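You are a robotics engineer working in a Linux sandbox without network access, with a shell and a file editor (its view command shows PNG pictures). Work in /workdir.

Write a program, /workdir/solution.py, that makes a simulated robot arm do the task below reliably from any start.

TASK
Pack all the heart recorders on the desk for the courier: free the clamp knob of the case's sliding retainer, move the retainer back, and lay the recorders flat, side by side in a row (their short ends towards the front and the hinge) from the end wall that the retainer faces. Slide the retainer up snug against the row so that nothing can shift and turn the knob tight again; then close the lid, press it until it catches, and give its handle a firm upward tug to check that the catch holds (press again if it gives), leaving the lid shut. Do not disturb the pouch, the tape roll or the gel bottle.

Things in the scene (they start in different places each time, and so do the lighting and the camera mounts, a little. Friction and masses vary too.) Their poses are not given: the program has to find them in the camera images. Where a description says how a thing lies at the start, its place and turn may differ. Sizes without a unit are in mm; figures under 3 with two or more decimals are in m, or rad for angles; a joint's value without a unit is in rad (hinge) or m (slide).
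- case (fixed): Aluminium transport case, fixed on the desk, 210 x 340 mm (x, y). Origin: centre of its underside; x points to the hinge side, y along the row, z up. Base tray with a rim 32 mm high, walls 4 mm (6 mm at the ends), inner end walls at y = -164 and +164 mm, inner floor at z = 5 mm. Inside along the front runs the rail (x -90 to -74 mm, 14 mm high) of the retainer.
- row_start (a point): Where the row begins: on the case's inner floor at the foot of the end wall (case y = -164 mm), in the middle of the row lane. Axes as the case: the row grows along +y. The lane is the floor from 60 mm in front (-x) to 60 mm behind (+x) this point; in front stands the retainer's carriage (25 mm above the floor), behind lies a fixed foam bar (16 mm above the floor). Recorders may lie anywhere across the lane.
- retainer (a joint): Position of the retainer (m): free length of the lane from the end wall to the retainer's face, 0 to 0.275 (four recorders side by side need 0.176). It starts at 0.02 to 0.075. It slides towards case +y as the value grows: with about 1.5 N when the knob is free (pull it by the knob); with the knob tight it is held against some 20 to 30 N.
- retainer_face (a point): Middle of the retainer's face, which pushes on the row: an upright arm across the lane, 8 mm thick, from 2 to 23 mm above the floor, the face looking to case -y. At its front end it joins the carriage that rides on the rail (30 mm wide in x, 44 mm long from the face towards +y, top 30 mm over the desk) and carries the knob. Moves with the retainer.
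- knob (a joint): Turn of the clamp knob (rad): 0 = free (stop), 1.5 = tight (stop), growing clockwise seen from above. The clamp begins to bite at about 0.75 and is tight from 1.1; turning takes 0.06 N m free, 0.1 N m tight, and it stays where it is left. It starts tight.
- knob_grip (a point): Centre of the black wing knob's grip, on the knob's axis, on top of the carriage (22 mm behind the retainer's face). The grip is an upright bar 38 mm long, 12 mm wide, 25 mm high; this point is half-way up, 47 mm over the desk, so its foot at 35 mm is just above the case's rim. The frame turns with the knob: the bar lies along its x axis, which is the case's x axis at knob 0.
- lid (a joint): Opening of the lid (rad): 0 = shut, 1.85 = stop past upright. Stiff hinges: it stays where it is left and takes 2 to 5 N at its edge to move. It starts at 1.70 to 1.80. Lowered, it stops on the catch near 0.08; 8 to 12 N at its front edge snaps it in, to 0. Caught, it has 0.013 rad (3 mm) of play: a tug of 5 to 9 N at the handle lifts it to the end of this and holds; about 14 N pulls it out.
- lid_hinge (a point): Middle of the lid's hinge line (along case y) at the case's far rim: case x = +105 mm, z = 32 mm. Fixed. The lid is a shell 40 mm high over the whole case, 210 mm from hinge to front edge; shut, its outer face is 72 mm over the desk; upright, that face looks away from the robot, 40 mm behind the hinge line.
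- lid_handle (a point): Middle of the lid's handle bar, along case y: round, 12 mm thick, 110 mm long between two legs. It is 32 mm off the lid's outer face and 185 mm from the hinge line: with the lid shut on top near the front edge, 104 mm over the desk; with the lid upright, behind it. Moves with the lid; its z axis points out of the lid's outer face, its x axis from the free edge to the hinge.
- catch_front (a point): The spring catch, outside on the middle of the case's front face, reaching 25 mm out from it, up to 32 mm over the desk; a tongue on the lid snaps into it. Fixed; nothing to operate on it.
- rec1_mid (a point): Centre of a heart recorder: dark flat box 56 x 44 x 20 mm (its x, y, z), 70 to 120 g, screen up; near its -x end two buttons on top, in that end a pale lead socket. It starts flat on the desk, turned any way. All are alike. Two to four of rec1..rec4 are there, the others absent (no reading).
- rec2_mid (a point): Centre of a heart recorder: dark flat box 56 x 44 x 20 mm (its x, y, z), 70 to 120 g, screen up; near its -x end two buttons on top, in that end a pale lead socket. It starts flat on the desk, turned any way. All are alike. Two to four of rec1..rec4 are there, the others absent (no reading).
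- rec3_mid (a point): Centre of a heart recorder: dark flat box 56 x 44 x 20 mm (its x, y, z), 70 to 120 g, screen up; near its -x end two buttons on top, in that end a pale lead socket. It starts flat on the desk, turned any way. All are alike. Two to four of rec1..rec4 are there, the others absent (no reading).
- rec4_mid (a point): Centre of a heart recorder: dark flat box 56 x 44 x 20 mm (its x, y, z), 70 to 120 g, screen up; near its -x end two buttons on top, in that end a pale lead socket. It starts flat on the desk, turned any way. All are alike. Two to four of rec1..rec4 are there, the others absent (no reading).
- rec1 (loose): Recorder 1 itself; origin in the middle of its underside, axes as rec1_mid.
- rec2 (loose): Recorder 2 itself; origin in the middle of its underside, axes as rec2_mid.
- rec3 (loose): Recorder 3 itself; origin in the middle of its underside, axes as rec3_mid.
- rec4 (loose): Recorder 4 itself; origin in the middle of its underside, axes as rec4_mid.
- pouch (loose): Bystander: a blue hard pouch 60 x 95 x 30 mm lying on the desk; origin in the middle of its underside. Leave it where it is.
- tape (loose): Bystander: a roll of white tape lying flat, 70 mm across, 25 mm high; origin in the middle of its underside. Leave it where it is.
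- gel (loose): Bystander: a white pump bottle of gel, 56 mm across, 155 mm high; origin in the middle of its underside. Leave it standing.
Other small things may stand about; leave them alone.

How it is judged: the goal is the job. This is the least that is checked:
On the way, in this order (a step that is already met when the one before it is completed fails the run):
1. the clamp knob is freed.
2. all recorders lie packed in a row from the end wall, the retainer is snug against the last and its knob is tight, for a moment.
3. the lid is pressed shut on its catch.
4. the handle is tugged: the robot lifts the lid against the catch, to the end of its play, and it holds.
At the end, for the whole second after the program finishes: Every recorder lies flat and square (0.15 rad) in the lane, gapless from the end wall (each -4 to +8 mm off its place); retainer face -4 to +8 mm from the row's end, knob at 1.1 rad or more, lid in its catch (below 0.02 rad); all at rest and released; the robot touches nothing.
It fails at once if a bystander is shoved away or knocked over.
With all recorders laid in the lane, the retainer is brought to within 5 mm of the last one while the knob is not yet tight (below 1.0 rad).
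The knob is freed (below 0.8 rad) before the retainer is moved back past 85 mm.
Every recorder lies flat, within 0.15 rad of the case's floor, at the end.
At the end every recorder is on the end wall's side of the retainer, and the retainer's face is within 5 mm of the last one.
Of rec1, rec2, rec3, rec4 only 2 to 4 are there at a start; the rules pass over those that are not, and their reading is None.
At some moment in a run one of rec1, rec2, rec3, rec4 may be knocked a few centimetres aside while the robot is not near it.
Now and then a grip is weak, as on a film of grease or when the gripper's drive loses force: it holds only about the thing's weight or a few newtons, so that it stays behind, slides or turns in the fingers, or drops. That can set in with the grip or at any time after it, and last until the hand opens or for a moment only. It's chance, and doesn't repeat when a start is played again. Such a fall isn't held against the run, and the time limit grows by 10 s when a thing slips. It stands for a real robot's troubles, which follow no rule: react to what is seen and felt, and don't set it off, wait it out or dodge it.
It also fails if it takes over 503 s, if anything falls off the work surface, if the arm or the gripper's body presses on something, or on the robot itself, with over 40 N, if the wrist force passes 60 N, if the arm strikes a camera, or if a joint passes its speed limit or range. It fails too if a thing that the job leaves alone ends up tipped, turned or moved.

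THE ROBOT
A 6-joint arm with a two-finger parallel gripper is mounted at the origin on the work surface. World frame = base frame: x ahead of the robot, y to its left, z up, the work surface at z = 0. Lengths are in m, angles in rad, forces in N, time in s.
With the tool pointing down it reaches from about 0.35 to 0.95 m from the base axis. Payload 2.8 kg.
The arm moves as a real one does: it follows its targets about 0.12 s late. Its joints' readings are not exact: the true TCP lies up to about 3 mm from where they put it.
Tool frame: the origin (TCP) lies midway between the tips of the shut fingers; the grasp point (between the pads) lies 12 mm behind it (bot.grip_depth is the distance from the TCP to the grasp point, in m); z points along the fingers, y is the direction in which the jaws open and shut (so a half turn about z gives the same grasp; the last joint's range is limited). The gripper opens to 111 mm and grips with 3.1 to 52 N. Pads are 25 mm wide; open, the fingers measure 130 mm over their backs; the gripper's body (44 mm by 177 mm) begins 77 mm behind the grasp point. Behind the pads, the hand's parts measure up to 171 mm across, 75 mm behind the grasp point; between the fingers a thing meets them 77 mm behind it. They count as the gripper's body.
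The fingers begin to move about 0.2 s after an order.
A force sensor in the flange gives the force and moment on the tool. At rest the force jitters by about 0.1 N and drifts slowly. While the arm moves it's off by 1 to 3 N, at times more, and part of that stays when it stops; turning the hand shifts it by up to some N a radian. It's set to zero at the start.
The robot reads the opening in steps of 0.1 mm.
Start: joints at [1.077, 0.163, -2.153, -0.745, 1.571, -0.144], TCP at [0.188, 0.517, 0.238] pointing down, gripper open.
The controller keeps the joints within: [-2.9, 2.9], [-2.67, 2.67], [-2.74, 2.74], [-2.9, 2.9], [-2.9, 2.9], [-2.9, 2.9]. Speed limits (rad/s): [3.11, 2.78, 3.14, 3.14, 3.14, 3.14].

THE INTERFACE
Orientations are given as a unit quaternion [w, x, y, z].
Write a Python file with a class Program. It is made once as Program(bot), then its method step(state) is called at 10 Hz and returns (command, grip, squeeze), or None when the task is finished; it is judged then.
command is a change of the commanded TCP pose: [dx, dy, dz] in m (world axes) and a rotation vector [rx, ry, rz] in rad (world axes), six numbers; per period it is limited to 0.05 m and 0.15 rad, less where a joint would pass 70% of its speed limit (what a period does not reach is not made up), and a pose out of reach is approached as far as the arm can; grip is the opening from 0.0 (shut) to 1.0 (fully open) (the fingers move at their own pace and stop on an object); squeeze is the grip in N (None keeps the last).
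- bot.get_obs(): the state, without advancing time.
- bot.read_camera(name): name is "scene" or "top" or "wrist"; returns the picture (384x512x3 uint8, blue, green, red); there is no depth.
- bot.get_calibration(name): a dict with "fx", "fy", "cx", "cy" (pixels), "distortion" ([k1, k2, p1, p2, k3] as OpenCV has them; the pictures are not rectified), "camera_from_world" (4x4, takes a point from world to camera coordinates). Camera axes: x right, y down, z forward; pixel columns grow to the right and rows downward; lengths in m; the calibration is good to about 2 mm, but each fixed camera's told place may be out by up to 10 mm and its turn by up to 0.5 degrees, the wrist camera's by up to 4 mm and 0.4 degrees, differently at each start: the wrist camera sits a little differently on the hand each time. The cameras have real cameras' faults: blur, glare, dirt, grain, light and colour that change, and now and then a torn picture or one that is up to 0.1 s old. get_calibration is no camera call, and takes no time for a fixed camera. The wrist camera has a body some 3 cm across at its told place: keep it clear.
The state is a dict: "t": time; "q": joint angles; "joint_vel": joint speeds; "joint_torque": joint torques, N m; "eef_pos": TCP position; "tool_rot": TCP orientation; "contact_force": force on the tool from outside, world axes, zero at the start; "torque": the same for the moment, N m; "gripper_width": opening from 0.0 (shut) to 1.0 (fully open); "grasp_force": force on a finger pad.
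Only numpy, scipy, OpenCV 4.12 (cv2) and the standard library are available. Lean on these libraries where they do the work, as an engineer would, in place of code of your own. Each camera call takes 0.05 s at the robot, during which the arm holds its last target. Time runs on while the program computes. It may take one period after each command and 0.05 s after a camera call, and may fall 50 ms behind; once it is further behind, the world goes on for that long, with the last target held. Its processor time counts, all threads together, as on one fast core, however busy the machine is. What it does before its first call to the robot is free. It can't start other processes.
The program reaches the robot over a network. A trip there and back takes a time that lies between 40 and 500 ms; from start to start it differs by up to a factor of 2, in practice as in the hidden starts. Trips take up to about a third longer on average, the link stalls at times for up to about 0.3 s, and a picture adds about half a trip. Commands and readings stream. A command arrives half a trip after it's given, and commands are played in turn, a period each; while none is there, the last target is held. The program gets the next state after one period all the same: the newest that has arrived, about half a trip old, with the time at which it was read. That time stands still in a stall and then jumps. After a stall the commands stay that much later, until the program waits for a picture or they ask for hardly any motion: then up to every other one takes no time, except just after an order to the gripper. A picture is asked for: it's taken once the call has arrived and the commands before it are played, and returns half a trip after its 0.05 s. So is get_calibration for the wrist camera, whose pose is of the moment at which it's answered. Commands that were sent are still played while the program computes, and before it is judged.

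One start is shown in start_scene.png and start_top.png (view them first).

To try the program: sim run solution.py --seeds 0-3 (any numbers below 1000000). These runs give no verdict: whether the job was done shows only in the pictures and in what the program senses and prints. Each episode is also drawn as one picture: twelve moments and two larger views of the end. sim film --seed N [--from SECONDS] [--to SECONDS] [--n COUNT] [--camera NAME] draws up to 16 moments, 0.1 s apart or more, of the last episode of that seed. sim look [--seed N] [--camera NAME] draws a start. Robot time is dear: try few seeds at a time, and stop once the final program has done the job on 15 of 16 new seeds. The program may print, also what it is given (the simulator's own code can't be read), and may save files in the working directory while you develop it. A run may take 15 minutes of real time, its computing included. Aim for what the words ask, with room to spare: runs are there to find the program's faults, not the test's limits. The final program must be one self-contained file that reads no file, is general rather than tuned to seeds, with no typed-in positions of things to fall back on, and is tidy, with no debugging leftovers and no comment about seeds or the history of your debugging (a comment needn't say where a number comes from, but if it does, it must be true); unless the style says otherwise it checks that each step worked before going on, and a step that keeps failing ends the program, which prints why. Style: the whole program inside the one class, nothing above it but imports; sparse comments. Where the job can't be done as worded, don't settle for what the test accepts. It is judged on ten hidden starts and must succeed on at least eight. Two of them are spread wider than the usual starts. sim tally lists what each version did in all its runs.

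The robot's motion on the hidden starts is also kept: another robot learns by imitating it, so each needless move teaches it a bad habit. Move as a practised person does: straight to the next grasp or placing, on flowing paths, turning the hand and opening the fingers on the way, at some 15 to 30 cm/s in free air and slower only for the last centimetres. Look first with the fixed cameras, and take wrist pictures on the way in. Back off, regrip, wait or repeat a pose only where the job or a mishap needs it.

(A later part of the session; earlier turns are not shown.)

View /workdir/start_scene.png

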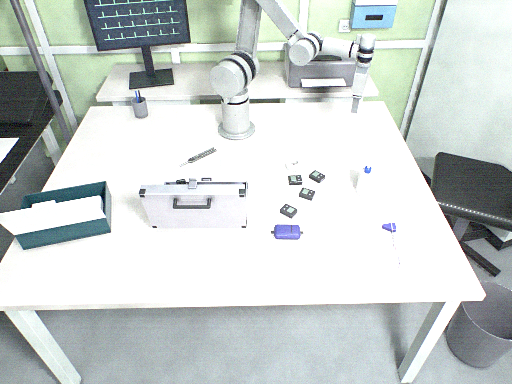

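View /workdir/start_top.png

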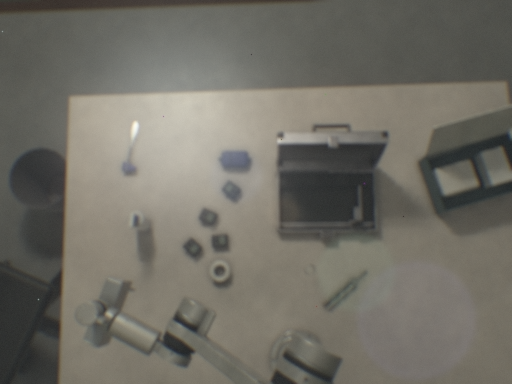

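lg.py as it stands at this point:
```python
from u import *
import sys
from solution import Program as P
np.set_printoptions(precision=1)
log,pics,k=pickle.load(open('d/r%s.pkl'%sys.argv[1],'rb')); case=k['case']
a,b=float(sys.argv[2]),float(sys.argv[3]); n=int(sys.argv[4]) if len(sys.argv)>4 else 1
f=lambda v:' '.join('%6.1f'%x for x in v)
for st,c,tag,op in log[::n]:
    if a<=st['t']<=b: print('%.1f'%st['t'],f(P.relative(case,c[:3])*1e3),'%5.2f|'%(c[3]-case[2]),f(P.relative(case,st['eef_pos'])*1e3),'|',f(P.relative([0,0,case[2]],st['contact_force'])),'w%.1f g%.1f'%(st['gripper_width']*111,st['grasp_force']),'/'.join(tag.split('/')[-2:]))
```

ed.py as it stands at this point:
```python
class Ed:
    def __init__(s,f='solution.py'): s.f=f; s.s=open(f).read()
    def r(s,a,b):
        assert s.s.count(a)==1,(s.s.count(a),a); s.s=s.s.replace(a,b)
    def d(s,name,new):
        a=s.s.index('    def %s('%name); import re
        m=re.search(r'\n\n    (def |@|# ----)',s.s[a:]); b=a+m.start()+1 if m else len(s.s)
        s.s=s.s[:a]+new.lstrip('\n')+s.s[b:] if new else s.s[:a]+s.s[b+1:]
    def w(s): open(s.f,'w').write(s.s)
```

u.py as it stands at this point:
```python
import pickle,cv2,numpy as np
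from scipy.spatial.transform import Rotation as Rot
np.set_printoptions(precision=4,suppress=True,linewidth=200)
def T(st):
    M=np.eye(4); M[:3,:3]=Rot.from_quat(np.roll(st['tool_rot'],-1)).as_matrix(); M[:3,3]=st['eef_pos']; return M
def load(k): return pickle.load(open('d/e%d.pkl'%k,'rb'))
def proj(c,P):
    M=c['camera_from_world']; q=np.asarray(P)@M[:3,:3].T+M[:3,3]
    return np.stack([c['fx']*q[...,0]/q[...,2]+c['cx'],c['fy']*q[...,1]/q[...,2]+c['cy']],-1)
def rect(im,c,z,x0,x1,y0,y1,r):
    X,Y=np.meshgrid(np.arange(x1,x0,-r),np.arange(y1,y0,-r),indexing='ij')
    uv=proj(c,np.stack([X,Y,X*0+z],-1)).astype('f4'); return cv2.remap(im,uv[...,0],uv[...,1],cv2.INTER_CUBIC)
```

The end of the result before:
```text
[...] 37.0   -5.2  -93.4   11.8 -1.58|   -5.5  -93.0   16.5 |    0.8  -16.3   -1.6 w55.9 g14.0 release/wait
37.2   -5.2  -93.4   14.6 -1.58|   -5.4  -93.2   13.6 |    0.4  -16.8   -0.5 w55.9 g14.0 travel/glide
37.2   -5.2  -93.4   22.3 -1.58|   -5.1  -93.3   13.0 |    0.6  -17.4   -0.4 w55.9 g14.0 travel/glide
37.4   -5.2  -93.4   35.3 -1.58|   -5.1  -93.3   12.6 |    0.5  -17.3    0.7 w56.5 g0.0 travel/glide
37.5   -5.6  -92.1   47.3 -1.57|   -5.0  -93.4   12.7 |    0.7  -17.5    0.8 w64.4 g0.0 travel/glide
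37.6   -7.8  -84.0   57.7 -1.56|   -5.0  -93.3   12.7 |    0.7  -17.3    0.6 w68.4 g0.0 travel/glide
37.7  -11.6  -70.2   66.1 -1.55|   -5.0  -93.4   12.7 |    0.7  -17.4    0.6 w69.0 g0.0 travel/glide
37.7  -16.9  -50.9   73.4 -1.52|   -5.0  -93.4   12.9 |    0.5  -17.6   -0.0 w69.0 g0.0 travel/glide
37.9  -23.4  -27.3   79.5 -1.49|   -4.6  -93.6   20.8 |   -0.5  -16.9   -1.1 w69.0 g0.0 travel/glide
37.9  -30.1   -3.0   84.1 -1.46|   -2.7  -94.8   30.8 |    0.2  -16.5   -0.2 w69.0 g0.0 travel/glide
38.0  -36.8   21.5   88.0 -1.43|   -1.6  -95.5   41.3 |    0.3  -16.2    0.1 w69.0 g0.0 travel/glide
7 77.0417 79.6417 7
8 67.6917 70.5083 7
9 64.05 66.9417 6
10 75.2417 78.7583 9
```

```bash
cd /workdir && python3 lg.py 9 63 68.6; echo; python3 lg.py 10 74.5 80.3
```

```bash
cd /workdir && python3 lg.py 7 76.5 85.5; echo; python3 lg.py 1 76 80.5
```

```text
63.0  -40.4   -0.0  141.6 -1.57|   49.1    0.3  206.2 |   -5.3    1.3   -0.2 w22.0 g0.7 swing_lid/glide
63.1  -50.5   -0.0  127.4 -1.57|   36.6    0.3  202.2 |   -5.9   -0.6    0.4 w22.0 g0.7 swing_lid/glide
63.2  -59.3    0.0  113.1 -1.57|   28.5    0.2  199.1 |   -5.8    0.8    1.5 w22.0 g0.6 swing_lid/glide
63.3  -65.8   -0.0  101.8 -1.57|   12.9    0.2  191.8 |   -6.1    0.4    0.4 w22.0 g0.5 swing_lid/glide
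63.5  -70.4    0.0   93.3 -1.57|  -11.9   -0.1  175.2 |   -4.7    1.4    0.8 w22.0 g0.5 swing_lid/glide
63.5  -73.7   -0.0   86.8 -1.57|  -22.5   -0.5  166.2 |   -4.6    1.5   -0.3 w22.0 g0.5 swing_lid/glide
63.6  -75.9    0.0   81.9 -1.57|  -32.9   -0.6  154.5 |   -5.3    0.8    0.4 w22.0 g0.5 swing_lid/glide
63.8  -77.5   -0.0   78.1 -1.57|  -46.0   -0.7  136.7 |   -6.0    0.7    0.6 w22.0 g0.4 swing_lid/glide
63.9  -78.3   -0.0   76.3 -1.57|  -54.5   -0.7  123.4 |   -5.8    1.3    0.2 w22.0 g0.4 swing_lid/glide
64.0  -78.9   -0.0   74.8 -1.57|  -63.0   -0.5  108.9 |   -6.2    0.6   -1.4 w22.0 g0.3 swing_lid/glide
64.0  -78.9   -0.0   74.8 -1.57|  -68.2   -0.4   99.5 |   -6.6    1.0    0.2 w22.0 g0.3 press_lid/settle
64.1  -78.9   -0.0   74.8 -1.57|  -71.4   -0.3   93.3 |   -7.1    1.0   -0.4 w22.0 g0.2 press_lid/settle
64.2  -78.9   -0.0   74.8 -1.57|  -73.6   -0.6   87.9 |  -15.5    8.7   21.6 w22.0 g10.9 press_lid/settle
64.3  -78.9   -0.0   74.8 -1.57|  -74.7   -0.5   84.3 |   -6.0    5.4   13.1 w22.0 g7.0 press_lid/settle
64.5  -78.9   -0.0   74.8 -1.57|  -75.7   -0.5   81.2 |   -1.4    2.3    6.0 w21.9 g3.4 press_lid/settle
64.5  -78.9   -0.0   74.8 -1.57|  -76.5   -0.5   79.7 |   -3.0    0.6    3.8 w21.9 g2.1 press_lid/settle
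64.6  -78.9   -0.0   74.8 -1.57|  -77.4   -0.4   78.5 |   -4.4   -0.9    2.0 w22.0 g1.2 press_lid/settle
64.8  -78.9   -0.0   74.8 -1.57|  -78.4   -0.1   77.1 |   -6.2    0.2    0.3 w22.0 g0.1 press_lid/settle
64.8  -78.9   -0.0   74.8 -1.57|  -78.8   -0.1   76.4 |   -6.3    0.4    0.1 w22.0 g0.0 press_lid/settle
65.0  -78.9   -0.0   74.1 -1.57|  -78.9    0.2   75.8 |   -6.0    0.4    0.2 w22.0 g0.0 press_lid/feel_down
65.0  -78.9   -0.0   73.7 -1.57|  -79.0    0.4   75.6 |   -6.2    0.3   -0.1 w22.0 g0.0 press_lid/feel_down
65.1  -78.9   -0.0   73.5 -1.57|  -79.0    0.4   75.4 |   -6.2    0.4   -0.0 w22.0 g0.0 press_lid/feel_down
65.2  -78.9   -0.0   73.4 -1.57|  -79.0    0.5   75.3 |   -6.3    0.3   -0.0 w22.0 g0.0 press_lid/feel_down
65.3  -78.9   -0.0   73.4 -1.57|  -79.0    0.5   75.3 |   -6.5    0.4   -0.2 w22.0 g0.0 press_lid/feel_down
65.5  -78.9   -0.0   73.3 -1.57|  -79.0    0.5   75.3 |   -6.2    0.5   -0.0 w22.0 g0.0 press_lid/feel_down
65.5  -78.9   -0.0   73.3 -1.57|  -79.2    0.7   74.6 |   -6.5    1.0   -0.2 w22.0 g0.0 press_lid/feel_down
65.7  -78.9   -0.0   73.0 -1.57|  -79.1    0.6   74.1 |   -6.3    0.7   -0.1 w22.0 g0.0 press_lid/feel_down
65.7  -78.9   -0.0   72.8 -1.57|  -79.2    0.6   73.8 |   -6.3    0.6   -0.4 w22.0 g0.0 press_lid/feel_down
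65.8  -78.9   -0.0   72.4 -1.57|  -79.1    0.6   73.7 |   -6.8    0.5   -0.8 w22.0 g0.0 press_lid/feel_down
65.9  -78.9   -0.0   72.2 -1.57|  -79.0    0.6   73.8 |   -6.8    0.6   -1.0 w22.0 g0.0 press_lid/feel_down
66.0  -78.9   -0.0   72.0 -1.57|  -79.0    0.5   73.9 |   -6.7    0.5   -0.9 w22.0 g0.0 press_lid/feel_down
66.2  -78.9   -0.0   71.9 -1.57|  -78.9    0.5   73.9 |   -6.4    0.9   -0.8 w22.0 g0.0 press_lid/feel_down
66.2  -78.9   -0.0   71.9 -1.57|  -78.8    0.4   73.9 |   -6.9    0.8   -0.4 w22.0 g0.0 press_lid/feel_down
66.3  -78.9   -0.0   71.9 -1.57|  -78.9    0.5   73.5 |   -6.5    0.3   -0.1 w22.0 g0.2 press_lid/feel_down
66.4  -78.9   -0.0   71.6 -1.57|  -78.9    0.5   73.1 |   -6.8    0.4    0.1 w22.0 g0.3 press_lid/feel_down
66.6  -78.9   -0.0   71.3 -1.57|  -79.0    0.5   72.6 |   -6.9   -0.1    0.4 w22.0 g0.3 press_lid/feel_down
66.6  -78.9   -0.0   71.2 -1.57|  -78.9    0.5   72.6 |   -7.3    0.5    1.6 w22.0 g0.8 press_lid/feel_down
66.7  -78.9   -0.0   70.9 -1.57|  -78.9    0.5   72.5 |   -8.6    1.5    2.9 w22.0 g1.7 press_lid/feel_down
66.8  -78.9   -0.0   70.8 -1.57|  -78.9    0.5   72.5 |   -9.1    1.3    3.7 w22.0 g2.1 press_lid/feel_down
66.9  -78.9   -0.0   70.7 -1.57|  -78.8    0.5   72.5 |   -9.6    1.9    4.1 w21.9 g2.4 press_lid/feel_down
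67.0  -79.1   -0.0   73.4 -1.57|  -78.8    0.4   72.5 |  -12.7    3.6    8.2 w21.9 g4.3 tug_handle/glide
67.2  -79.7   -0.0   78.9 -1.57|  -78.7    0.3   72.3 |  -21.0    8.3   19.6 w21.9 g10.1 tug_handle/glide
67.2  -80.8   -0.0   82.2 -1.57|  -78.7    0.3   72.3 |  -24.0    9.9   23.3 w21.9 g11.9 tug_handle/glide
67.4  -82.3   -0.0   83.5 -1.57|  -78.6    0.3   72.2 |  -28.7   12.6   29.0 w21.9 g14.8 tug_handle/glide
67.5  -84.2    0.0   83.7 -1.57|  -78.5    0.2   72.2 |  -24.6   10.9   26.3 w21.9 g13.5 tug_handle/glide
67.6  -85.8   -0.0   83.6 -1.57|  -78.5    0.2   72.2 |  -26.4   11.6   28.5 w21.9 g14.7 tug_handle/glide
67.6  -87.0    0.0   83.6 -1.57|  -78.5    0.2   72.2 |  -26.3   11.5   26.7 w21.9 g14.0 tug_handle/glide
67.7  -87.7    0.0   83.5 -1.57|  -80.2    1.3   72.8 |   -6.6    0.8   -0.7 w22.0 g0.0 tug_handle/glide
67.8  -88.0   -0.0   83.5 -1.57|  -83.9    1.9   73.7 |   -7.1    1.3   -0.5 w22.0 g0.0 tug_handle/glide
67.9  -88.0   -0.0   83.5 -1.57|  -85.6   -0.4   76.4 |   -7.1    1.2   -0.6 w22.0 g0.0 tug_handle/wait
68.0  -88.0   -0.0   83.5 -1.57|  -86.7   -2.0   79.8 |   -6.8    1.0   -0.5 w22.0 g0.0 tug_handle/wait
68.1  -88.0   -0.0   83.5 -1.57|  -87.2   -2.2   81.1 |   -6.6    0.7   -0.7 w22.0 g0.0 tug_handle/grip
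68.2  -88.0   -0.0   83.5 -1.57|  -87.5   -2.2   81.5 |   -6.3    0.4    0.4 w22.0 g0.0 tug_handle/grip
68.3  -88.0   -0.0   83.5 -1.57|  -88.7   -1.9   81.0 |   -5.9    1.1    0.2 w22.0 g0.0 tug_handle/grip
68.4  -88.0   -0.0   83.5 -1.57|  -89.8   -1.7   80.9 |   -5.8   -0.1    0.3 w22.0 g0.0 tug_handle/grip
68.5  -88.0   -0.0   83.5 -1.57|  -90.1   -1.3   80.9 |   -6.0    0.1    0.1 w22.0 g0.0 tug_handle/grip

74.6  -66.0    0.0  101.3 -1.57|   22.6   -0.2  196.7 |    6.7    0.3    0.5 w22.0 g0.6 swing_lid/glide
74.7  -70.6   -0.0   93.0 -1.57|    6.4   -0.2  188.0 |    6.4   -0.3    0.7 w22.0 g0.6 swing_lid/glide
74.8  -73.7    0.0   86.6 -1.57|   -7.1   -0.3  178.6 |    6.0   -0.2    0.0 w22.0 g0.5 swing_lid/glide
74.8  -75.9    0.0   81.8 -1.57|  -13.1   -0.5  174.5 |    5.9    0.2    1.0 w22.0 g0.5 swing_lid/glide
74.9  -77.5    0.0   78.1 -1.57|  -19.8   -0.8  169.0 |    5.7   -0.1    1.4 w22.0 g0.6 swing_lid/glide
75.0  -78.3    0.0   76.3 -1.57|  -31.2   -1.0  156.9 |    6.4    0.6    0.8 w22.0 g0.5 swing_lid/glide
75.2  -78.9    0.0   74.8 -1.57|  -49.3   -1.1  132.2 |    6.3    0.7    0.9 w22.0 g0.4 swing_lid/glide
75.2  -78.9    0.0   74.8 -1.57|  -54.6   -1.1  123.8 |    4.9    0.1    0.8 w22.0 g0.4 press_lid/settle
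75.3  -78.9    0.0   74.8 -1.57|  -60.7   -0.9  113.4 |    6.0   -0.4    0.4 w22.0 g0.3 press_lid/settle
75.4  -78.9    0.0   74.8 -1.57|  -67.0   -0.7  102.2 |    4.9    0.2    1.5 w22.0 g0.3 press_lid/settle
75.6  -78.9    0.0   74.8 -1.57|  -73.3   -0.7   90.1 |    5.3   -0.1    0.6 w22.0 g0.2 press_lid/settle
75.7  -78.9    0.0   74.8 -1.57|  -74.3   -0.8   86.5 |    3.1    6.0   15.0 w22.0 g7.4 press_lid/settle
75.8  -78.9    0.0   74.8 -1.57|  -75.3   -0.8   83.3 |    8.6    2.9    8.9 w22.0 g4.7 press_lid/settle
75.9  -78.9    0.0   74.8 -1.57|  -76.1   -0.9   81.2 |    8.2    1.0    5.5 w21.9 g2.8 press_lid/settle
76.0  -78.9    0.0   74.8 -1.57|  -77.3   -0.8   79.2 |    5.7   -0.6    2.8 w22.0 g1.2 press_lid/settle
76.0  -78.9    0.0   74.8 -1.57|  -78.4   -0.4   77.6 |    4.1   -0.3    0.6 w22.0 g0.0 press_lid/settle
76.1  -78.9    0.0   74.8 -1.57|  -78.9   -0.1   76.8 |    4.2    0.1    0.4 w22.0 g0.0 press_lid/settle
76.2  -78.9    0.0   74.1 -1.57|  -79.2    0.0   76.1 |    3.7   -0.1    1.0 w22.0 g0.0 press_lid/feel_down
76.4  -78.9    0.0   73.7 -1.57|  -79.0    0.3   75.7 |    4.3   -0.5    0.4 w22.0 g0.0 press_lid/feel_down
76.4  -78.9    0.0   73.5 -1.57|  -79.0    0.4   75.7 |    4.3   -0.5    0.2 w22.0 g0.0 press_lid/feel_down
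76.5  -78.9    0.0   73.4 -1.57|  -79.0    0.4   75.5 |    4.3   -0.1    0.0 w22.0 g0.0 press_lid/feel_down
76.7  -78.9    0.0   73.3 -1.57|  -79.0    0.5   75.4 |    4.1    0.1    0.2 w22.0 g0.0 press_lid/feel_down
76.8  -78.9    0.0   73.3 -1.57|  -79.0    0.5   75.4 |    4.3   -0.1    0.3 w22.0 g0.0 press_lid/feel_down
76.8  -78.9    0.0   73.3 -1.57|  -79.0    0.5   75.4 |    4.5   -0.0    0.2 w22.0 g0.0 press_lid/feel_down
76.9  -78.9    0.0   73.3 -1.57|  -79.0    0.5   75.3 |    4.4    0.1    0.4 w22.0 g0.0 press_lid/feel_down
77.0  -78.9    0.0   73.3 -1.57|  -79.1    0.6   75.2 |    4.9   -0.3    0.1 w22.0 g0.0 press_lid/feel_down
77.2  -78.9    0.0   73.3 -1.57|  -79.0    0.6   74.4 |    4.5   -0.2    0.3 w22.0 g0.0 press_lid/feel_down
77.3  -78.9    0.0   72.9 -1.57|  -79.1    0.6   73.8 |    4.5   -0.3   -0.1 w22.0 g0.0 press_lid/feel_down
77.4  -78.9    0.0   72.6 -1.57|  -79.1    0.6   73.8 |    4.7   -0.3    0.3 w22.0 g0.0 press_lid/feel_down
77.5  -78.9    0.0   72.3 -1.57|  -79.0    0.6   73.8 |    4.6   -0.2    0.1 w22.0 g0.0 press_lid/feel_down
77.6  -78.9    0.0   72.1 -1.57|  -79.0    0.6   73.9 |    4.8   -0.1    0.3 w22.0 g0.0 press_lid/feel_down
77.7  -78.9    0.0   72.0 -1.57|  -79.0    0.6   73.9 |    4.8   -0.0    0.1 w22.0 g0.0 press_lid/feel_down
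77.8  -78.9    0.0   71.9 -1.57|  -79.0    0.6   73.9 |    4.7   -0.2    0.1 w22.0 g0.0 press_lid/feel_down
77.9  -78.9    0.0   71.9 -1.57|  -79.0    0.6   73.9 |    4.5   -0.1   -0.0 w22.0 g0.0 press_lid/feel_down
78.0  -78.9    0.0   71.9 -1.57|  -79.0    0.6   73.9 |    4.7    0.0    0.2 w22.0 g0.0 press_lid/feel_down
78.0  -78.9    0.0   71.9 -1.57|  -79.0    0.6   73.9 |    4.7   -0.1    0.3 w22.0 g0.0 press_lid/feel_down
78.1  -78.9    0.0   71.9 -1.57|  -79.0    0.5   73.6 |    4.2   -0.1    0.7 w22.0 g0.0 press_lid/feel_down
78.2  -78.9    0.0   71.7 -1.57|  -79.0    0.6   73.0 |    4.4   -0.3    0.1 w22.0 g0.0 press_lid/feel_down
78.3  -78.9    0.0   71.4 -1.57|  -79.1    0.6   72.7 |    3.9    0.1    0.6 w22.0 g0.3 press_lid/feel_down
78.4  -78.9    0.0   71.2 -1.57|  -79.0    0.6   72.6 |    3.2    0.9    1.6 w22.0 g0.8 press_lid/feel_down
78.5  -78.9    0.0   71.0 -1.57|  -79.0    0.5   72.6 |    2.8    1.3    2.1 w22.0 g1.1 press_lid/feel_down
78.6  -78.9    0.0   70.8 -1.57|  -78.9    0.5   72.5 |    2.4    1.7    2.6 w22.0 g1.5 press_lid/feel_down
78.8  -78.9    0.0   70.8 -1.57|  -78.9    0.5   72.5 |    1.1    2.5    5.0 w22.0 g2.6 press_lid/feel_down
78.9  -79.1    0.0   73.4 -1.57|  -78.9    0.5   72.5 |    1.2    2.2    5.1 w21.9 g2.6 tug_handle/glide
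79.0  -79.7   -0.0   78.9 -1.57|  -78.9    0.5   72.5 |    1.2    2.3    4.9 w21.9 g2.6 tug_handle/glide
79.1  -80.8   -0.0   82.2 -1.57|  -78.9    0.5   72.5 |    0.6    2.6    5.9 w21.9 g3.1 tug_handle/glide
79.2  -82.3    0.0   83.5 -1.57|  -78.7    0.4   72.4 |   -3.3    5.0   13.4 w21.9 g6.9 tug_handle/glide
79.2  -84.2   -0.0   83.7 -1.57|  -78.7    0.3   72.3 |   -8.5    7.8   20.3 w21.9 g10.3 tug_handle/glide
79.3  -85.8   -0.0   83.6 -1.57|  -78.6    0.3   72.3 |  -10.7    8.9   23.5 w21.9 g12.1 tug_handle/glide
79.5  -87.0   -0.0   83.6 -1.57|  -78.5    0.2   72.3 |  -12.9   10.8   26.6 w21.9 g13.7 tug_handle/glide
79.6  -87.7   -0.0   83.5 -1.57|  -78.5    0.2   72.2 |  -13.4   11.1   27.2 w21.9 g14.0 tug_handle/glide
79.7  -88.0   -0.0   83.5 -1.57|  -78.4    0.2   72.5 |    5.3    0.8    3.0 w22.0 g1.7 tug_handle/glide
79.8  -88.0   -0.0   83.5 -1.57|  -81.1    2.0   73.0 |    5.2    0.4   -0.8 w22.0 g0.0 tug_handle/wait
79.9  -88.0   -0.0   83.5 -1.57|  -84.2   -0.6   76.3 |    3.4    1.2   -0.6 w22.0 g0.0 tug_handle/wait
80.0  -88.0   -0.0   83.5 -1.57|  -85.1   -2.1   79.1 |    4.3    0.0   -0.8 w22.0 g0.0 tug_handle/grip
80.0  -88.0   -0.0   83.5 -1.57|  -85.7   -2.4   80.1 |    4.1    0.4   -0.4 w22.0 g0.0 tug_handle/grip
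80.1  -88.0   -0.0   83.5 -1.57|  -86.2   -2.7   81.7 |    4.3   -0.3   -0.5 w22.0 g0.0 tug_handle/grip
80.3  -88.0   -0.0   83.5 -1.57|  -87.3   -2.5   81.8 |    3.7    0.3   -0.1 w22.0 g0.0 tug_handle/grip
```

```text
76.6  -75.9   -0.0   81.9 -1.57|  -39.6   -1.1  145.7 |   -3.8   -3.3    2.2 w22.0 g0.5 swing_lid/glide
76.7  -77.5   -0.0   78.1 -1.57|  -49.6   -1.1  131.3 |   -3.6   -3.1    0.9 w22.0 g0.4 swing_lid/glide
76.8  -78.3    0.0   76.3 -1.57|  -57.0   -1.1  119.2 |   -4.2   -4.3    1.4 w22.0 g0.4 swing_lid/glide
76.9  -78.9    0.0   74.8 -1.57|  -62.8   -0.9  109.4 |   -4.2   -3.8    0.7 w22.0 g0.3 swing_lid/glide
77.0  -78.9    0.0   74.8 -1.57|  -70.7   -0.7   95.0 |   -4.9   -4.6    0.5 w22.0 g0.2 press_lid/settle
77.1  -78.9    0.0   74.8 -1.57|  -73.7   -0.8   88.9 |   -2.3   -2.5    9.3 w22.0 g6.0 press_lid/settle
77.2  -78.9    0.0   74.8 -1.57|  -74.4   -0.9   85.7 |   -5.1    1.5   16.2 w22.0 g7.9 press_lid/settle
77.3  -78.9    0.0   74.8 -1.57|  -75.4   -0.8   82.5 |    0.6   -2.0    9.0 w22.0 g4.5 press_lid/settle
77.4  -78.9    0.0   74.8 -1.57|  -76.1   -0.9   80.6 |   -0.3   -3.0    5.6 w21.9 g2.6 press_lid/settle
77.5  -78.9    0.0   74.8 -1.57|  -77.3   -0.8   78.8 |   -2.5   -3.5    3.5 w21.9 g1.2 press_lid/settle
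77.6  -78.9    0.0   74.8 -1.57|  -78.9   -0.2   76.7 |   -4.0   -4.1   -0.3 w22.0 g0.0 press_lid/settle
77.7  -78.9    0.0   74.0 -1.57|  -79.2   -0.1   76.0 |   -4.8   -3.8   -0.1 w22.0 g0.0 press_lid/feel_down
77.8  -78.9    0.0   73.7 -1.57|  -79.2    0.2   75.8 |   -4.4   -4.1    0.2 w22.0 g0.0 press_lid/feel_down
77.9  -78.9    0.0   73.5 -1.57|  -79.0    0.2   75.7 |   -4.3   -4.8    0.0 w22.0 g0.0 press_lid/feel_down
78.0  -78.9    0.0   73.4 -1.57|  -79.0    0.3   75.6 |   -4.5   -4.8    0.1 w22.0 g0.0 press_lid/feel_down
78.1  -78.9    0.0   73.3 -1.57|  -79.1    0.3   75.5 |   -4.3   -4.7    0.0 w22.0 g0.0 press_lid/feel_down
78.2  -78.9    0.0   73.3 -1.57|  -79.2    0.4   75.2 |   -4.3   -4.7    0.4 w22.0 g0.0 press_lid/feel_down
78.3  -78.9    0.0   73.3 -1.57|  -79.0    0.4   74.9 |   -4.5   -4.7    0.3 w22.0 g0.0 press_lid/feel_down
78.4  -78.9    0.0   73.3 -1.57|  -79.1    0.4   74.4 |   -4.9   -4.5    0.4 w22.0 g0.0 press_lid/feel_down
78.5  -78.9    0.0   72.9 -1.57|  -79.2    0.5   73.8 |   -4.9   -4.7    0.2 w22.0 g0.0 press_lid/feel_down
78.6  -78.9    0.0   72.6 -1.57|  -79.2    0.5   73.8 |   -4.7   -4.5    0.1 w22.0 g0.0 press_lid/feel_down
78.7  -78.9    0.0   72.3 -1.57|  -79.1    0.5   73.8 |   -4.8   -4.6   -0.1 w22.0 g0.0 press_lid/feel_down
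78.8  -78.9    0.0   72.1 -1.57|  -79.1    0.5   73.8 |   -4.5   -4.5    0.2 w22.0 g0.0 press_lid/feel_down
78.9  -78.9    0.0   72.0 -1.57|  -79.1    0.5   73.8 |   -4.7   -4.5    0.2 w22.0 g0.0 press_lid/feel_down
79.0  -78.9    0.0   71.9 -1.57|  -79.0    0.4   73.9 |   -4.5   -4.3   -0.1 w22.0 g0.0 press_lid/feel_down
79.1  -78.9    0.0   71.9 -1.57|  -79.0    0.4   73.6 |   -5.1   -4.6   -0.1 w22.0 g0.0 press_lid/feel_down
79.2  -78.9    0.0   71.9 -1.57|  -79.1    0.4   73.0 |   -5.3   -4.9    0.8 w22.0 g0.3 press_lid/feel_down
79.3  -78.9    0.0   71.7 -1.57|  -79.1    0.5   72.8 |   -5.4   -4.3    0.8 w22.0 g0.3 press_lid/feel_down
79.4  -78.9    0.0   71.5 -1.57|  -79.1    0.4   72.5 |   -6.3   -3.7    2.5 w22.0 g1.3 press_lid/feel_down
79.5  -78.9    0.0   71.2 -1.57|  -79.0    0.4   72.5 |   -6.3   -3.3    2.8 w22.0 g1.4 press_lid/feel_down
79.6  -78.9    0.0   71.0 -1.57|  -79.0    0.4   72.5 |   -7.1   -2.8    4.5 w22.0 g2.0 press_lid/feel_down
79.7  -79.1    0.0   73.7 -1.57|  -79.0    0.4   72.5 |   -7.5   -2.8    5.2 w21.9 g2.5 tug_handle/glide
79.8  -79.7   -0.0   79.1 -1.57|  -79.0    0.4   72.5 |   -8.3   -2.3    6.0 w21.9 g2.9 tug_handle/glide
79.9  -80.8   -0.0   82.3 -1.57|  -78.9    0.4   72.4 |  -10.8   -0.7    9.8 w21.9 g4.8 tug_handle/glide
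80.0  -82.3   -0.0   83.5 -1.57|  -78.9    0.3   72.3 |  -15.7    1.4   16.3 w21.9 g8.0 tug_handle/glide
80.1  -84.2    0.0   83.7 -1.57|  -78.8    0.3   72.3 |  -19.1    3.0   20.4 w21.9 g10.0 tug_handle/glide
80.2  -85.9   -0.0   83.6 -1.57|  -78.8    0.3   72.3 |  -21.7    4.1   24.6 w21.9 g12.0 tug_handle/glide
80.3  -87.0    0.0   83.6 -1.57|  -78.7    0.2   72.5 |   -3.2   -4.6    1.4 w21.9 g0.2 tug_handle/glide
80.4  -87.7   -0.0   83.5 -1.57|  -83.0    2.1   73.3 |   -4.5   -2.9   -0.2 w22.0 g0.0 tug_handle/glide
80.5  -88.0    0.0   83.5 -1.57|  -84.5    0.4   75.4 |   -5.1   -4.0   -0.2 w22.0 g0.0 tug_handle/glide
80.6  -88.0    0.0   83.5 -1.57|  -85.4   -1.4   79.3 |   -3.7   -4.3    0.0 w22.0 g0.0 tug_handle/wait
80.7  -88.0    0.0   83.5 -1.57|  -85.7   -1.8   81.2 |   -4.2   -3.8    0.5 w22.0 g0.0 tug_handle/wait
80.8  -88.0    0.0   83.5 -1.57|  -86.4   -1.8   82.1 |   -3.7   -3.8    0.8 w22.0 g0.0 tug_handle/grip
80.9  -88.0    0.0   83.5 -1.57|  -87.5   -1.6   81.7 |   -3.5   -3.1    0.1 w22.0 g0.0 tug_handle/grip
81.0  -88.0    0.0   83.5 -1.57|  -88.4   -1.4   81.6 |   -3.2   -3.4    0.5 w22.0 g0.0 tug_handle/grip
81.1  -88.0    0.0   83.5 -1.57|  -89.0   -1.4   81.6 |   -2.9   -4.0    0.4 w22.0 g0.0 tug_handle/grip
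81.2  -88.0    0.0   83.5 -1.57|  -89.4   -0.8   81.5 |   -2.9   -3.9    0.7 w22.0 g0.0 tug_handle/grip
81.3  -88.0    0.0   83.5 -1.57|  -89.3   -0.0   81.7 |   -3.2   -3.6    0.8 w22.0 g0.0 tug_handle/grip
81.4  -88.0    0.0   83.5 -1.57|  -88.5    0.2   82.8 |   -3.1   -3.9    0.6 w21.6 g0.0 tug_handle/grip
81.5  -88.0    0.0   83.5 -1.57|  -88.1    0.3   83.6 |   -3.5   -3.5    0.3 w13.5 g0.0 tug_handle/grip
81.6  -88.0    0.0   83.5 -1.57|  -88.2    0.3   83.8 |   -5.8   -4.4   -1.1 w11.4 g4.2 tug_handle/grip
81.7  -87.8    0.0   84.0 -1.57|  -88.2    0.3   83.8 |   -5.6   -5.0   -1.1 w11.4 g4.2 shut_lid/tug_handle
81.8  -87.6    0.0   84.4 -1.57|  -88.2    0.3   83.8 |   -6.1   -5.3   -1.4 w11.4 g4.2 shut_lid/tug_handle
81.9  -87.4    0.0   84.9 -1.57|  -88.2    0.3   83.8 |   -5.9   -5.1   -1.4 w11.4 g4.3 shut_lid/tug_handle
82.0  -87.3    0.0   85.4 -1.57|  -88.2    0.4   83.8 |   -6.2   -5.9   -1.0 w11.4 g4.3 shut_lid/tug_handle
82.1  -87.1    0.0   85.8 -1.57|  -88.2    0.4   83.8 |   -6.0   -5.9   -1.5 w11.4 g4.3 shut_lid/tug_handle
82.2  -86.9    0.0   86.3 -1.57|  -88.2    0.4   83.9 |   -7.5   -6.0   -1.5 w11.4 g4.3 shut_lid/tug_handle
82.3  -86.7    0.0   86.8 -1.57|  -88.0    0.3   84.3 |   -8.0   -5.2   -1.7 w11.4 g4.3 shut_lid/tug_handle
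82.4  -86.5    0.0   87.2 -1.57|  -87.7    0.3   85.1 |   -8.5   -5.1   -1.8 w11.4 g4.3 shut_lid/tug_handle
82.5  -86.3    0.0   87.7 -1.57|  -87.5    0.3   85.6 |   -8.4   -5.3   -1.9 w11.4 g4.3 shut_lid/tug_handle
82.6  -86.2    0.0   88.2 -1.57|  -87.3    0.3   86.0 |   -8.3   -5.3   -2.0 w11.4 g4.3 shut_lid/tug_handle
82.7  -86.0    0.0   88.6 -1.57|  -87.3    0.3   86.2 |   -8.3   -5.8   -2.1 w11.4 g4.3 shut_lid/tug_handle
82.8  -85.8    0.0   89.1 -1.57|  -87.2    0.4   86.6 |   -5.9   -6.8   -9.4 w11.4 g4.8 shut_lid/tug_handle
82.9  -85.6    0.0   89.6 -1.57|  -87.0    0.5   87.1 |   -6.5   -5.0   -7.0 w11.7 g4.3 shut_lid/tug_handle
83.0  -86.2    0.0   88.2 -1.57|  -86.8    0.5   87.5 |   -7.4   -4.3   -4.8 w11.8 g4.1 tug_handle/glide
83.1  -87.4    0.0   84.9 -1.57|  -86.5    0.4   88.3 |   -9.2   -4.1   -3.1 w11.8 g4.1 tug_handle/glide
83.2  -88.0    0.0   83.5 -1.57|  -86.4    0.4   88.6 |   -9.5   -4.1   -3.1 w11.8 g4.1 tug_handle/glide
83.2  -88.2    0.0   82.8 -1.57|  -86.2    0.3   88.9 |   -9.4   -4.4   -3.3 w11.8 g4.1 tug_handle/glide
83.4  -88.7    0.0   81.6 -1.57|  -85.9    0.3   89.8 |   -9.3   -3.9   -3.8 w11.8 g4.1 tug_handle/glide
83.5  -89.2    0.0   80.4 -1.57|  -85.8    0.3   90.0 |   -9.6   -3.7   -3.3 w11.8 g4.1 tug_handle/glide
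83.6  -89.4    0.0   79.8 -1.57|  -85.8    0.3   90.0 |   -9.7   -3.5   -3.1 w11.8 g4.1 tug_handle/glide
83.7  -89.4    0.0   79.8 -1.57|  -84.8   -0.2   90.2 |  -17.7    0.2    1.8 w13.3 g7.0 release/wait
83.8  -89.4    0.0   79.8 -1.57|  -84.5   -0.3   89.6 |  -16.5    3.1    6.7 w14.1 g7.0 release/wait
83.9  -89.4    0.0   79.8 -1.57|  -84.7   -0.2   88.6 |  -17.3    0.5    6.5 w14.5 g7.0 release/wait
84.0  -89.4    0.0   79.8 -1.57|  -84.8   -0.2   87.7 |  -17.0   -1.4    6.9 w14.8 g7.0 release/wait
84.1  -88.8    0.0   82.0 -1.57|  -84.6   -0.2   86.9 |  -14.5    0.5   12.1 w15.8 g7.0 shut_lid/glide
84.2  -87.4    0.0   87.1 -1.57|  -84.2   -0.4   86.7 |  -13.9    2.8   13.9 w16.6 g7.0 shut_lid/glide
84.3  -85.0    0.0   96.3 -1.57|  -84.1   -0.4   86.6 |  -13.8    3.5   14.4 w16.9 g7.0 shut_lid/glide
84.4  -81.5    0.0  109.1 -1.57|  -83.2   -0.9   87.0 |   -4.3   -4.0    1.3 w24.5 g0.0 shut_lid/glide
84.5  -78.0    0.0  121.9 -1.57|  -84.2   -0.4   85.7 |   -3.6   -3.1    1.2 w33.1 g0.0 shut_lid/glide
84.6  -75.5   -0.0  131.0 -1.57|  -86.7    0.7   82.9 |   -3.8   -3.7    0.7 w35.7 g0.0 shut_lid/glide
84.7  -74.1    0.0  136.2 -1.57|  -88.0    1.9   82.1 |   -3.5   -3.7    0.3 w36.0 g0.0 shut_lid/glide
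84.8  -73.5    0.0  138.4 -1.57|  -87.8    3.0   85.4 |   -3.3   -4.7   -0.9 w36.0 g0.0 shut_lid/glide
84.9  -73.5    0.0  138.4 -1.57|  -85.5    2.4   94.0 |   -4.0   -4.0   -0.2 w36.0 g0.0 shut_lid/wait
85.0  -73.5    0.0  138.4 -1.57|  -82.7    1.6  103.5 |   -3.4   -4.8    0.0 w36.0 g0.0 shut_lid/wait
85.1  -73.5    0.0  138.4 -1.57|  -78.9    1.0  116.9 |   -3.9   -4.1    0.4 w36.0 g0.0 end

76.0  -78.3   -0.0   76.3 -1.57|  -51.5   -1.4  129.1 |   -7.4    8.8    0.2 w22.0 g0.4 swing_lid/glide
76.1  -78.9   -0.0   74.8 -1.57|  -57.4   -1.4  119.6 |   -6.8    8.1    1.3 w22.0 g0.4 swing_lid/glide
76.2  -78.9   -0.0   74.8 -1.57|  -64.6   -1.1  106.9 |   -7.1    9.0   -0.6 w22.0 g0.3 press_lid/settle
76.3  -78.9   -0.0   74.8 -1.57|  -70.4   -0.9   96.2 |   -6.6    7.6    0.4 w22.0 g0.2 press_lid/settle
76.4  -78.9   -0.0   74.8 -1.57|  -72.9   -0.9   91.3 |   -6.6    8.5    0.5 w22.0 g0.2 press_lid/settle
76.5  -78.9   -0.0   74.8 -1.57|  -74.9   -1.1   85.5 |   -6.0   13.5   14.3 w22.0 g6.9 press_lid/settle
76.6  -78.9   -0.0   74.8 -1.57|  -75.7   -1.0   82.6 |   -2.0   11.9    7.4 w21.9 g4.1 press_lid/settle
76.7  -78.9   -0.0   74.8 -1.57|  -76.7   -1.1   80.5 |   -3.5    8.3    4.5 w21.9 g2.4 press_lid/settle
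76.8  -78.9   -0.0   74.8 -1.57|  -77.8   -1.0   78.6 |   -5.9    7.2    2.3 w22.0 g0.9 press_lid/settle
76.9  -78.9   -0.0   74.8 -1.57|  -78.8   -0.3   77.0 |   -7.3    8.4    0.8 w22.0 g0.0 press_lid/settle
77.0  -78.9   -0.0   74.0 -1.57|  -79.1   -0.1   76.3 |   -7.3    8.5    0.5 w22.0 g0.0 press_lid/feel_down
77.1  -78.9   -0.0   73.6 -1.57|  -79.2    0.1   75.8 |   -7.7    8.3    0.5 w22.0 g0.0 press_lid/feel_down
77.2  -78.9   -0.0   73.5 -1.57|  -79.2    0.4   75.5 |   -7.4    8.6    0.6 w22.0 g0.0 press_lid/feel_down
77.3  -78.9   -0.0   73.4 -1.57|  -79.2    0.5   75.2 |   -7.5    8.6    0.4 w22.0 g0.0 press_lid/feel_down
77.4  -78.9   -0.0   73.3 -1.57|  -79.0    0.3   75.5 |   -7.4    8.4    0.3 w22.0 g0.0 press_lid/feel_down
77.5  -78.9   -0.0   73.3 -1.57|  -79.0    0.4   75.3 |   -7.7    8.3    0.8 w22.0 g0.0 press_lid/feel_down
77.6  -78.9   -0.0   73.3 -1.57|  -78.9    0.3   74.8 |   -7.3    7.8    0.9 w22.0 g0.0 press_lid/feel_down
77.7  -78.9   -0.0   73.3 -1.57|  -79.1    0.5   74.0 |   -7.6    7.5   -0.2 w22.0 g0.0 press_lid/feel_down
77.8  -78.9   -0.0   73.2 -1.57|  -79.1    0.5   73.7 |   -7.6    7.9   -0.5 w22.0 g0.0 press_lid/feel_down
77.9  -78.9   -0.0   72.8 -1.57|  -79.0    0.5   73.8 |   -7.6    7.9   -0.8 w22.0 g0.0 press_lid/feel_down
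78.0  -78.9   -0.0   72.5 -1.57|  -79.0    0.5   73.8 |   -7.6    7.6   -0.5 w22.0 g0.0 press_lid/feel_down
78.1  -78.9   -0.0   72.2 -1.57|  -79.0    0.4   73.8 |   -7.6    7.7   -0.8 w22.0 g0.0 press_lid/feel_down
78.2  -78.9   -0.0   72.0 -1.57|  -79.0    0.4   73.8 |   -7.8    7.5   -0.7 w22.0 g0.0 press_lid/feel_down
78.3  -78.9   -0.0   71.8 -1.57|  -79.0    0.4   73.8 |   -7.8    8.0   -0.7 w22.0 g0.0 press_lid/feel_down
78.4  -78.9   -0.0   71.8 -1.57|  -78.9    0.4   73.9 |   -7.8    7.5   -0.2 w22.0 g0.0 press_lid/feel_down
78.5  -78.9   -0.0   71.8 -1.57|  -78.9    0.4   73.6 |   -7.9    7.8    0.0 w22.0 g0.0 press_lid/feel_down
78.6  -78.9   -0.0   71.7 -1.57|  -79.0    0.5   73.0 |   -7.2    8.3   -0.2 w22.0 g0.0 press_lid/feel_down
78.7  -78.9   -0.0   71.8 -1.57|  -79.0    0.5   72.6 |   -8.2    8.4    1.9 w22.0 g1.0 press_lid/feel_down
78.8  -78.9   -0.0   71.7 -1.57|  -79.0    0.4   72.5 |  -10.7   10.6    5.4 w21.9 g2.7 press_lid/feel_down
78.9  -78.9   -0.0   71.4 -1.57|  -78.9    0.4   72.5 |  -10.3   10.6    5.0 w21.9 g2.5 press_lid/feel_down
79.0  -79.2   -0.0   74.0 -1.57|  -78.9    0.4   72.5 |  -11.2   11.2    6.2 w21.9 g3.3 tug_handle/glide
79.1  -79.7   -0.0   79.4 -1.57|  -78.9    0.4   72.5 |  -11.7   12.2    7.4 w21.9 g3.8 tug_handle/glide
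79.2  -80.9    0.0   82.4 -1.57|  -78.9    0.3   72.5 |  -11.3   11.6    6.8 w21.9 g3.6 tug_handle/glide
79.3  -82.4   -0.0   83.5 -1.57|  -78.9    0.3   72.5 |  -11.2   11.4    7.0 w21.9 g3.6 tug_handle/glide
79.4  -84.3    0.0   83.7 -1.57|  -78.9    0.3   72.5 |  -11.3   11.6    7.0 w21.9 g3.6 tug_handle/glide
79.5  -85.9   -0.0   83.6 -1.57|  -78.9    0.3   72.4 |  -11.7   11.8    8.8 w21.9 g4.5 tug_handle/glide
79.6  -87.0    0.0   83.6 -1.57|  -78.9    0.3   72.7 |   -6.4    7.7    0.8 w22.0 g0.0 tug_handle/glide
79.7  -87.7    0.0   83.5 -1.57|  -82.3    2.6   73.4 |   -6.8    8.6   -0.1 w22.0 g0.0 tug_handle/glide
79.8  -88.0    0.0   83.5 -1.57|  -84.7    0.9   76.4 |   -8.2    8.0    0.5 w22.0 g0.0 tug_handle/glide
79.9  -88.0    0.0   83.5 -1.57|  -84.9   -0.4   79.9 |   -6.8    8.8   -0.1 w22.0 g0.0 tug_handle/wait
80.0  -88.0    0.0   83.5 -1.57|  -84.6   -1.0   81.6 |   -7.0    8.1    1.5 w22.0 g0.0 tug_handle/wait
80.1  -88.0    0.0   83.5 -1.57|  -87.1   -0.7   80.7 |   -6.9    9.1    0.8 w22.0 g0.0 tug_handle/grip
80.2  -88.0    0.0   83.5 -1.57|  -88.1   -0.9   81.8 |   -5.2    8.8    0.7 w22.0 g0.0 tug_handle/grip
80.3  -88.0    0.0   83.5 -1.57|  -88.9   -0.7   81.6 |   -4.3    8.2    0.6 w22.0 g0.0 tug_handle/grip
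80.4  -88.0    0.0   83.5 -1.57|  -89.5   -0.5   81.4 |   -5.1    7.8    1.3 w22.0 g0.0 tug_handle/grip
```

```bash
cd /workdir && python3 lg.py 10 19 23 | tail -30; cp solution.py d/sol_v9.py; python3 - <<'E'
from ed import Ed
e=Ed()
e.r('''        self.loose.remove(target)
        self.holding = True
''','''        self.loose.remove(target)
        self.holding, grasp.pose[2] = True, self.state["eef_pos"][2]
''')
e.d('press_lid','''
    def press_lid(self):
        """The swing has pushed the lid over its catch; follow it down until it is felt to sit on the rim."""
        yield from self.settle()
        if self.force()[2] < 3:
            self.tare = np.array(self.state["contact_force"])
        yield from self.feel_down(self.LID_FACE - 0.009, 2, self.LID_FACE + 0.004)
        return abs(self.state["eef_pos"][2] - self.LID_FACE) < 0.005
''')
e.r("stiffness, most = 19000, 28","stiffness, most = 19000, 25")
e.r('''"""The bar has turned with the hand if the pads still lie flat on it."""''','''"""Turn the hand about the knob's axis; the knob has followed if the pads still lie flat on its bar."""''')
e.w()
E
```

```text
20.0  139.8  381.1   69.3 -0.70|  132.3  381.1   76.9 |    2.7    1.0   -0.1 w69.0 g0.0 pick/glide
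20.1  149.2  381.6   60.8 -0.70|  132.2  381.1   76.5 |    2.9    1.7   -0.2 w69.0 g0.0 pick/glide
20.2  158.1  382.1   47.6 -0.69|  132.2  381.1   76.5 |    3.1    1.6    0.1 w69.0 g0.0 pick/glide
20.3  161.3  382.2   35.4 -0.69|  132.3  381.1   76.6 |    3.1    1.6    0.4 w69.0 g0.0 pick/glide
20.3  161.8  382.2   26.0 -0.69|  132.3  381.1   76.6 |    3.0    1.4    0.4 w69.0 g0.0 pick/glide
20.4  161.8  382.2   18.8 -0.69|  132.3  381.1   76.6 |    2.8    1.6    0.5 w69.0 g0.0 pick/glide
20.6  161.8  382.2   13.6 -0.69|  132.4  381.1   76.6 |    2.6    1.3    0.4 w69.0 g0.0 pick/glide
20.7  161.8  382.2    9.6 -0.69|  134.0  381.4   76.3 |    2.2    1.5    0.7 w69.0 g0.0 pick/glide
20.8  161.8  382.2    7.7 -0.69|  139.4  382.2   72.6 |    3.5    0.7   -0.3 w69.0 g0.0 pick/glide
20.9  161.8  382.2    6.0 -0.69|  147.3  383.5   64.7 |    3.3    1.1    0.9 w69.0 g0.0 pick/glide
21.0  161.8  382.2    6.0 -0.69|  151.6  384.1   57.1 |    4.0    1.9    0.5 w69.0 g0.0 pick/grip
21.1  161.8  382.2    6.0 -0.69|  155.6  384.8   41.1 |    3.1    2.0    0.5 w69.0 g0.0 pick/grip
21.2  161.8  382.2    6.0 -0.69|  157.9  385.1   25.9 |    3.4    1.0    0.1 w69.0 g0.0 pick/grip
21.3  161.8  382.2    6.0 -0.69|  159.1  385.3   19.4 |    3.2    1.3   -0.3 w69.0 g0.0 pick/grip
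21.4  161.8  382.2    6.0 -0.69|  160.3  385.5   15.5 |    2.9    2.0    0.0 w69.0 g0.0 pick/grip
21.5  161.8  382.2    6.0 -0.69|  161.2  384.5   12.0 |    3.8    1.4   -0.3 w69.0 g0.0 pick/grip
21.6  161.8  382.2    6.0 -0.69|  161.5  383.4    8.9 |    3.1    1.7    0.7 w69.0 g0.0 pick/grip
21.7  161.8  382.2    6.0 -0.69|  161.8  383.0    7.3 |    3.1    2.1    0.2 w69.0 g0.0 pick/grip
21.8  161.8  382.2    6.0 -0.69|  161.8  382.7    6.7 |    3.2    1.3    0.3 w69.0 g0.0 pick/grip
21.9  161.8  382.2    6.0 -0.69|  162.0  382.7    6.8 |    3.4    1.3    0.4 w62.2 g0.0 pick/grip
22.0  161.8  382.2    6.0 -0.69|  162.0  382.6    6.8 |    3.1    1.4    0.1 w55.9 g14.0 pick/grip
22.1  161.8  382.2    8.8 -0.69|  162.0  382.6    6.7 |    3.1    1.4    0.1 w55.9 g14.0 travel/glide
22.2  161.8  382.2   16.7 -0.69|  162.0  382.6    6.8 |    3.1    1.2    0.2 w55.9 g14.0 travel/glide
22.3  161.8  382.2   29.9 -0.69|  162.0  382.6    6.8 |    3.4    1.4   -0.0 w55.9 g14.0 travel/glide
22.4  161.2  381.8   43.2 -0.69|  162.0  382.6    6.8 |    3.2    1.2   -0.1 w55.9 g14.0 travel/glide
22.5  156.2  378.4   54.3 -0.70|  162.0  382.6    6.7 |    3.1    1.3   -0.1 w55.9 g14.0 travel/glide
22.6  145.9  371.3   65.1 -0.72|  162.0  382.6    6.8 |    3.2    1.2    0.1 w55.9 g14.0 travel/glide
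22.7  131.3  361.3   74.8 -0.75|  162.0  382.6    6.8 |    3.4    1.4   -0.0 w56.0 g6.8 travel/glide
22.7  112.4  348.2   83.9 -0.78|  162.0  382.6    6.8 |    3.4    1.3   -0.0 w56.0 g6.6 travel/glide
22.8   92.4  334.4   91.5 -0.82|  162.0  382.6    6.8 |    3.2    1.2    0.1 w56.0 g6.5 travel/glide
```

```bash
cd /workdir && python3 lg.py 10 22.6 26.5 | cut -c1-120; cat > wk.py <<'E'
from u import *
import sys
for s in sys.argv[1:]:
    log,pics,k=pickle.load(open('d/r%s.pkl'%s,'rb'))
    w=[(l[0]['t'],l[0]['grasp_force']) for i,l in enumerate(log) if l[3]==0 and log[i-12][3]==0 and .04<l[0]['gripper_width']*.111<.062 and l[0]['grasp_force']<12]
    w2=[(l[0]['t'],l[0]['grasp_force']) for i,l in enumerate(log) if l[3]==0 and log[i-14][3]==0 and ('slide' in l[2] or 'turn_knob' in l[2]) and l[0]['grasp_force']<7]
    print(s,'rec',*['%.1f:%.1f'%x for x in w],'| knob',*['%.1f:%.1f'%x for x in w2])
E
python3 wk.py 0 1 4 5 7 8 9 10
```

```text
22.7  131.3  361.3   74.8 -0.75|  162.0  382.6    6.8 |    3.4    1.4   -0.0 w56.0 g6.8 travel/glide
22.7  112.4  348.2   83.9 -0.78|  162.0  382.6    6.8 |    3.4    1.3   -0.0 w56.0 g6.6 travel/glide
22.8   92.4  334.4   91.5 -0.82|  162.0  382.6    6.8 |    3.2    1.2    0.1 w56.0 g6.5 travel/glide
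23.0   72.1  320.4   98.1 -0.86|  162.2  382.6   11.5 |    3.5    1.9   -2.6 w55.9 g14.0 travel/glide
23.1   51.8  306.4  104.4 -0.89|  163.9  382.9   24.4 |    3.5    1.2   -1.7 w55.9 g14.0 travel/glide
23.2   33.6  292.5  109.9 -0.93|  164.4  383.0   37.6 |    3.8    1.7   -0.8 w55.9 g14.0 travel/glide
23.3   19.2  279.0  113.8 -0.96|  162.4  381.2   53.0 |    4.3    2.0   -0.6 w55.9 g14.0 travel/glide
23.3    7.3  265.0  116.6 -0.99|  161.1  380.2   56.0 |    4.4    1.9   -0.4 w55.9 g14.0 travel/glide
23.4   -2.9  249.6  118.5 -1.02|  157.2  377.6   61.4 |    4.3    0.8   -0.7 w55.9 g14.0 travel/glide
23.4  -11.0  233.6  119.4 -1.05|  145.0  369.8   70.2 |    4.0    1.6   -1.3 w55.9 g14.0 travel/glide
23.7  -16.9  217.0  119.2 -1.08|  104.1  342.4   89.0 |    5.0    2.5   -1.2 w55.9 g14.0 travel/glide
23.8  -21.2  199.4  118.2 -1.11|   77.4  323.7   98.8 |    3.3    1.8   -2.0 w55.9 g14.0 travel/glide
23.9  -23.6  179.0  116.0 -1.15|   57.2  309.7  104.9 |    4.2    1.7   -1.1 w55.9 g14.0 travel/glide
24.0  -23.8  157.8  112.7 -1.18|   38.8  295.8  110.8 |    3.0    0.9   -0.8 w55.9 g14.0 travel/glide
24.1  -22.5  134.2  108.4 -1.22|   23.8  282.2  115.5 |    4.4    1.8   -1.1 w55.9 g14.0 travel/glide
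24.2  -20.8  109.2  103.7 -1.25|   11.4  268.2  118.6 |    3.5    1.9   -0.7 w55.9 g14.0 travel/glide
24.3  -19.2   84.2   99.0 -1.29|    2.4  255.7  120.1 |    5.1    0.4   -1.3 w55.9 g14.0 travel/glide
24.4  -17.6   59.2   94.4 -1.33|   -5.1  242.6  121.2 |    4.3    0.9   -0.6 w55.9 g14.0 travel/glide
24.5  -16.0   34.2   89.7 -1.37|  -12.1  226.3  121.7 |    4.0    2.0   -1.3 w55.9 g14.0 travel/glide
24.6  -14.3    9.2   85.0 -1.40|  -18.2  205.1  120.9 |    3.4    1.8    0.1 w55.9 g14.0 travel/glide
24.7  -12.7  -15.8   80.4 -1.44|  -20.2  189.9  120.7 |    3.7    1.2   -1.3 w55.9 g14.0 travel/glide
24.8  -11.1  -40.8   75.7 -1.48|  -20.4  174.6  121.2 |    5.0    1.3    0.3 w55.9 g14.0 travel/glide
24.9   -9.6  -63.4   71.5 -1.51|  -21.5  153.0  118.2 |    5.1    0.8   -0.3 w55.9 g14.0 travel/glide
25.0   -8.5  -80.9   68.2 -1.54|  -23.0  118.0  108.9 |    3.7    0.9   -0.6 w55.9 g14.0 travel/glide
25.1   -7.7  -93.4   65.9 -1.56|  -21.6   97.2  104.8 |    4.0    1.1   -2.0 w55.9 g14.0 travel/glide
25.2   -7.2 -100.8   64.5 -1.57|  -19.9   72.2  100.1 |    3.4    0.2   -2.6 w55.9 g14.0 travel/glide
25.3   -7.0 -103.5   64.0 -1.57|  -17.8   43.0   94.9 |    4.0    0.3   -1.5 w55.9 g14.0 travel/glide
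25.4   -7.0 -103.5   64.0 -1.57|  -15.4   17.6   91.1 |    4.3    0.8   -1.7 w55.9 g14.0 look/wait
25.5   -7.0 -103.5   64.0 -1.57|  -13.5    0.5   89.0 |    4.0   -0.1   -0.3 w55.9 g14.0 look/wait
25.5   -7.0 -106.2   62.7 -1.57|  -12.0  -12.4   87.4 |    5.9   -0.3   -0.1 w55.9 g14.0 lay/glide
0 rec | knob
1 rec | knob
4 rec | knob
5 rec 31.1:5.4 31.2:5.3 31.3:5.3 46.6:7.4 | knob
7 rec | knob
8 rec 19.9:9.2 20.0:8.1 20.2:8.1 20.3:8.1 20.4:8.1 20.5:8.1 20.5:8.1 20.5:8.1 20.8:8.1 20.9:8.1 20.9:8.1 21.0:8.1 21.2:8.1 21.2:8.1 21.4:8.1 21.5:8.1 21.6:8.1 21.7:8.1 21.8:8.1 21.9:8.1 21.9:8.1 22.1:8.1 22.2:8.1 22.3:8.1 23.1:8.1 23.2:8.1 23.3:8.1 23.3:8.1 23.5:8.1 23.6:8.1 23.7:8.1 23.8:8.1 23.9:8.1 | knob
9 rec | knob
10 rec 22.7:6.8 22.7:6.6 22.8:6.5 | knob
```

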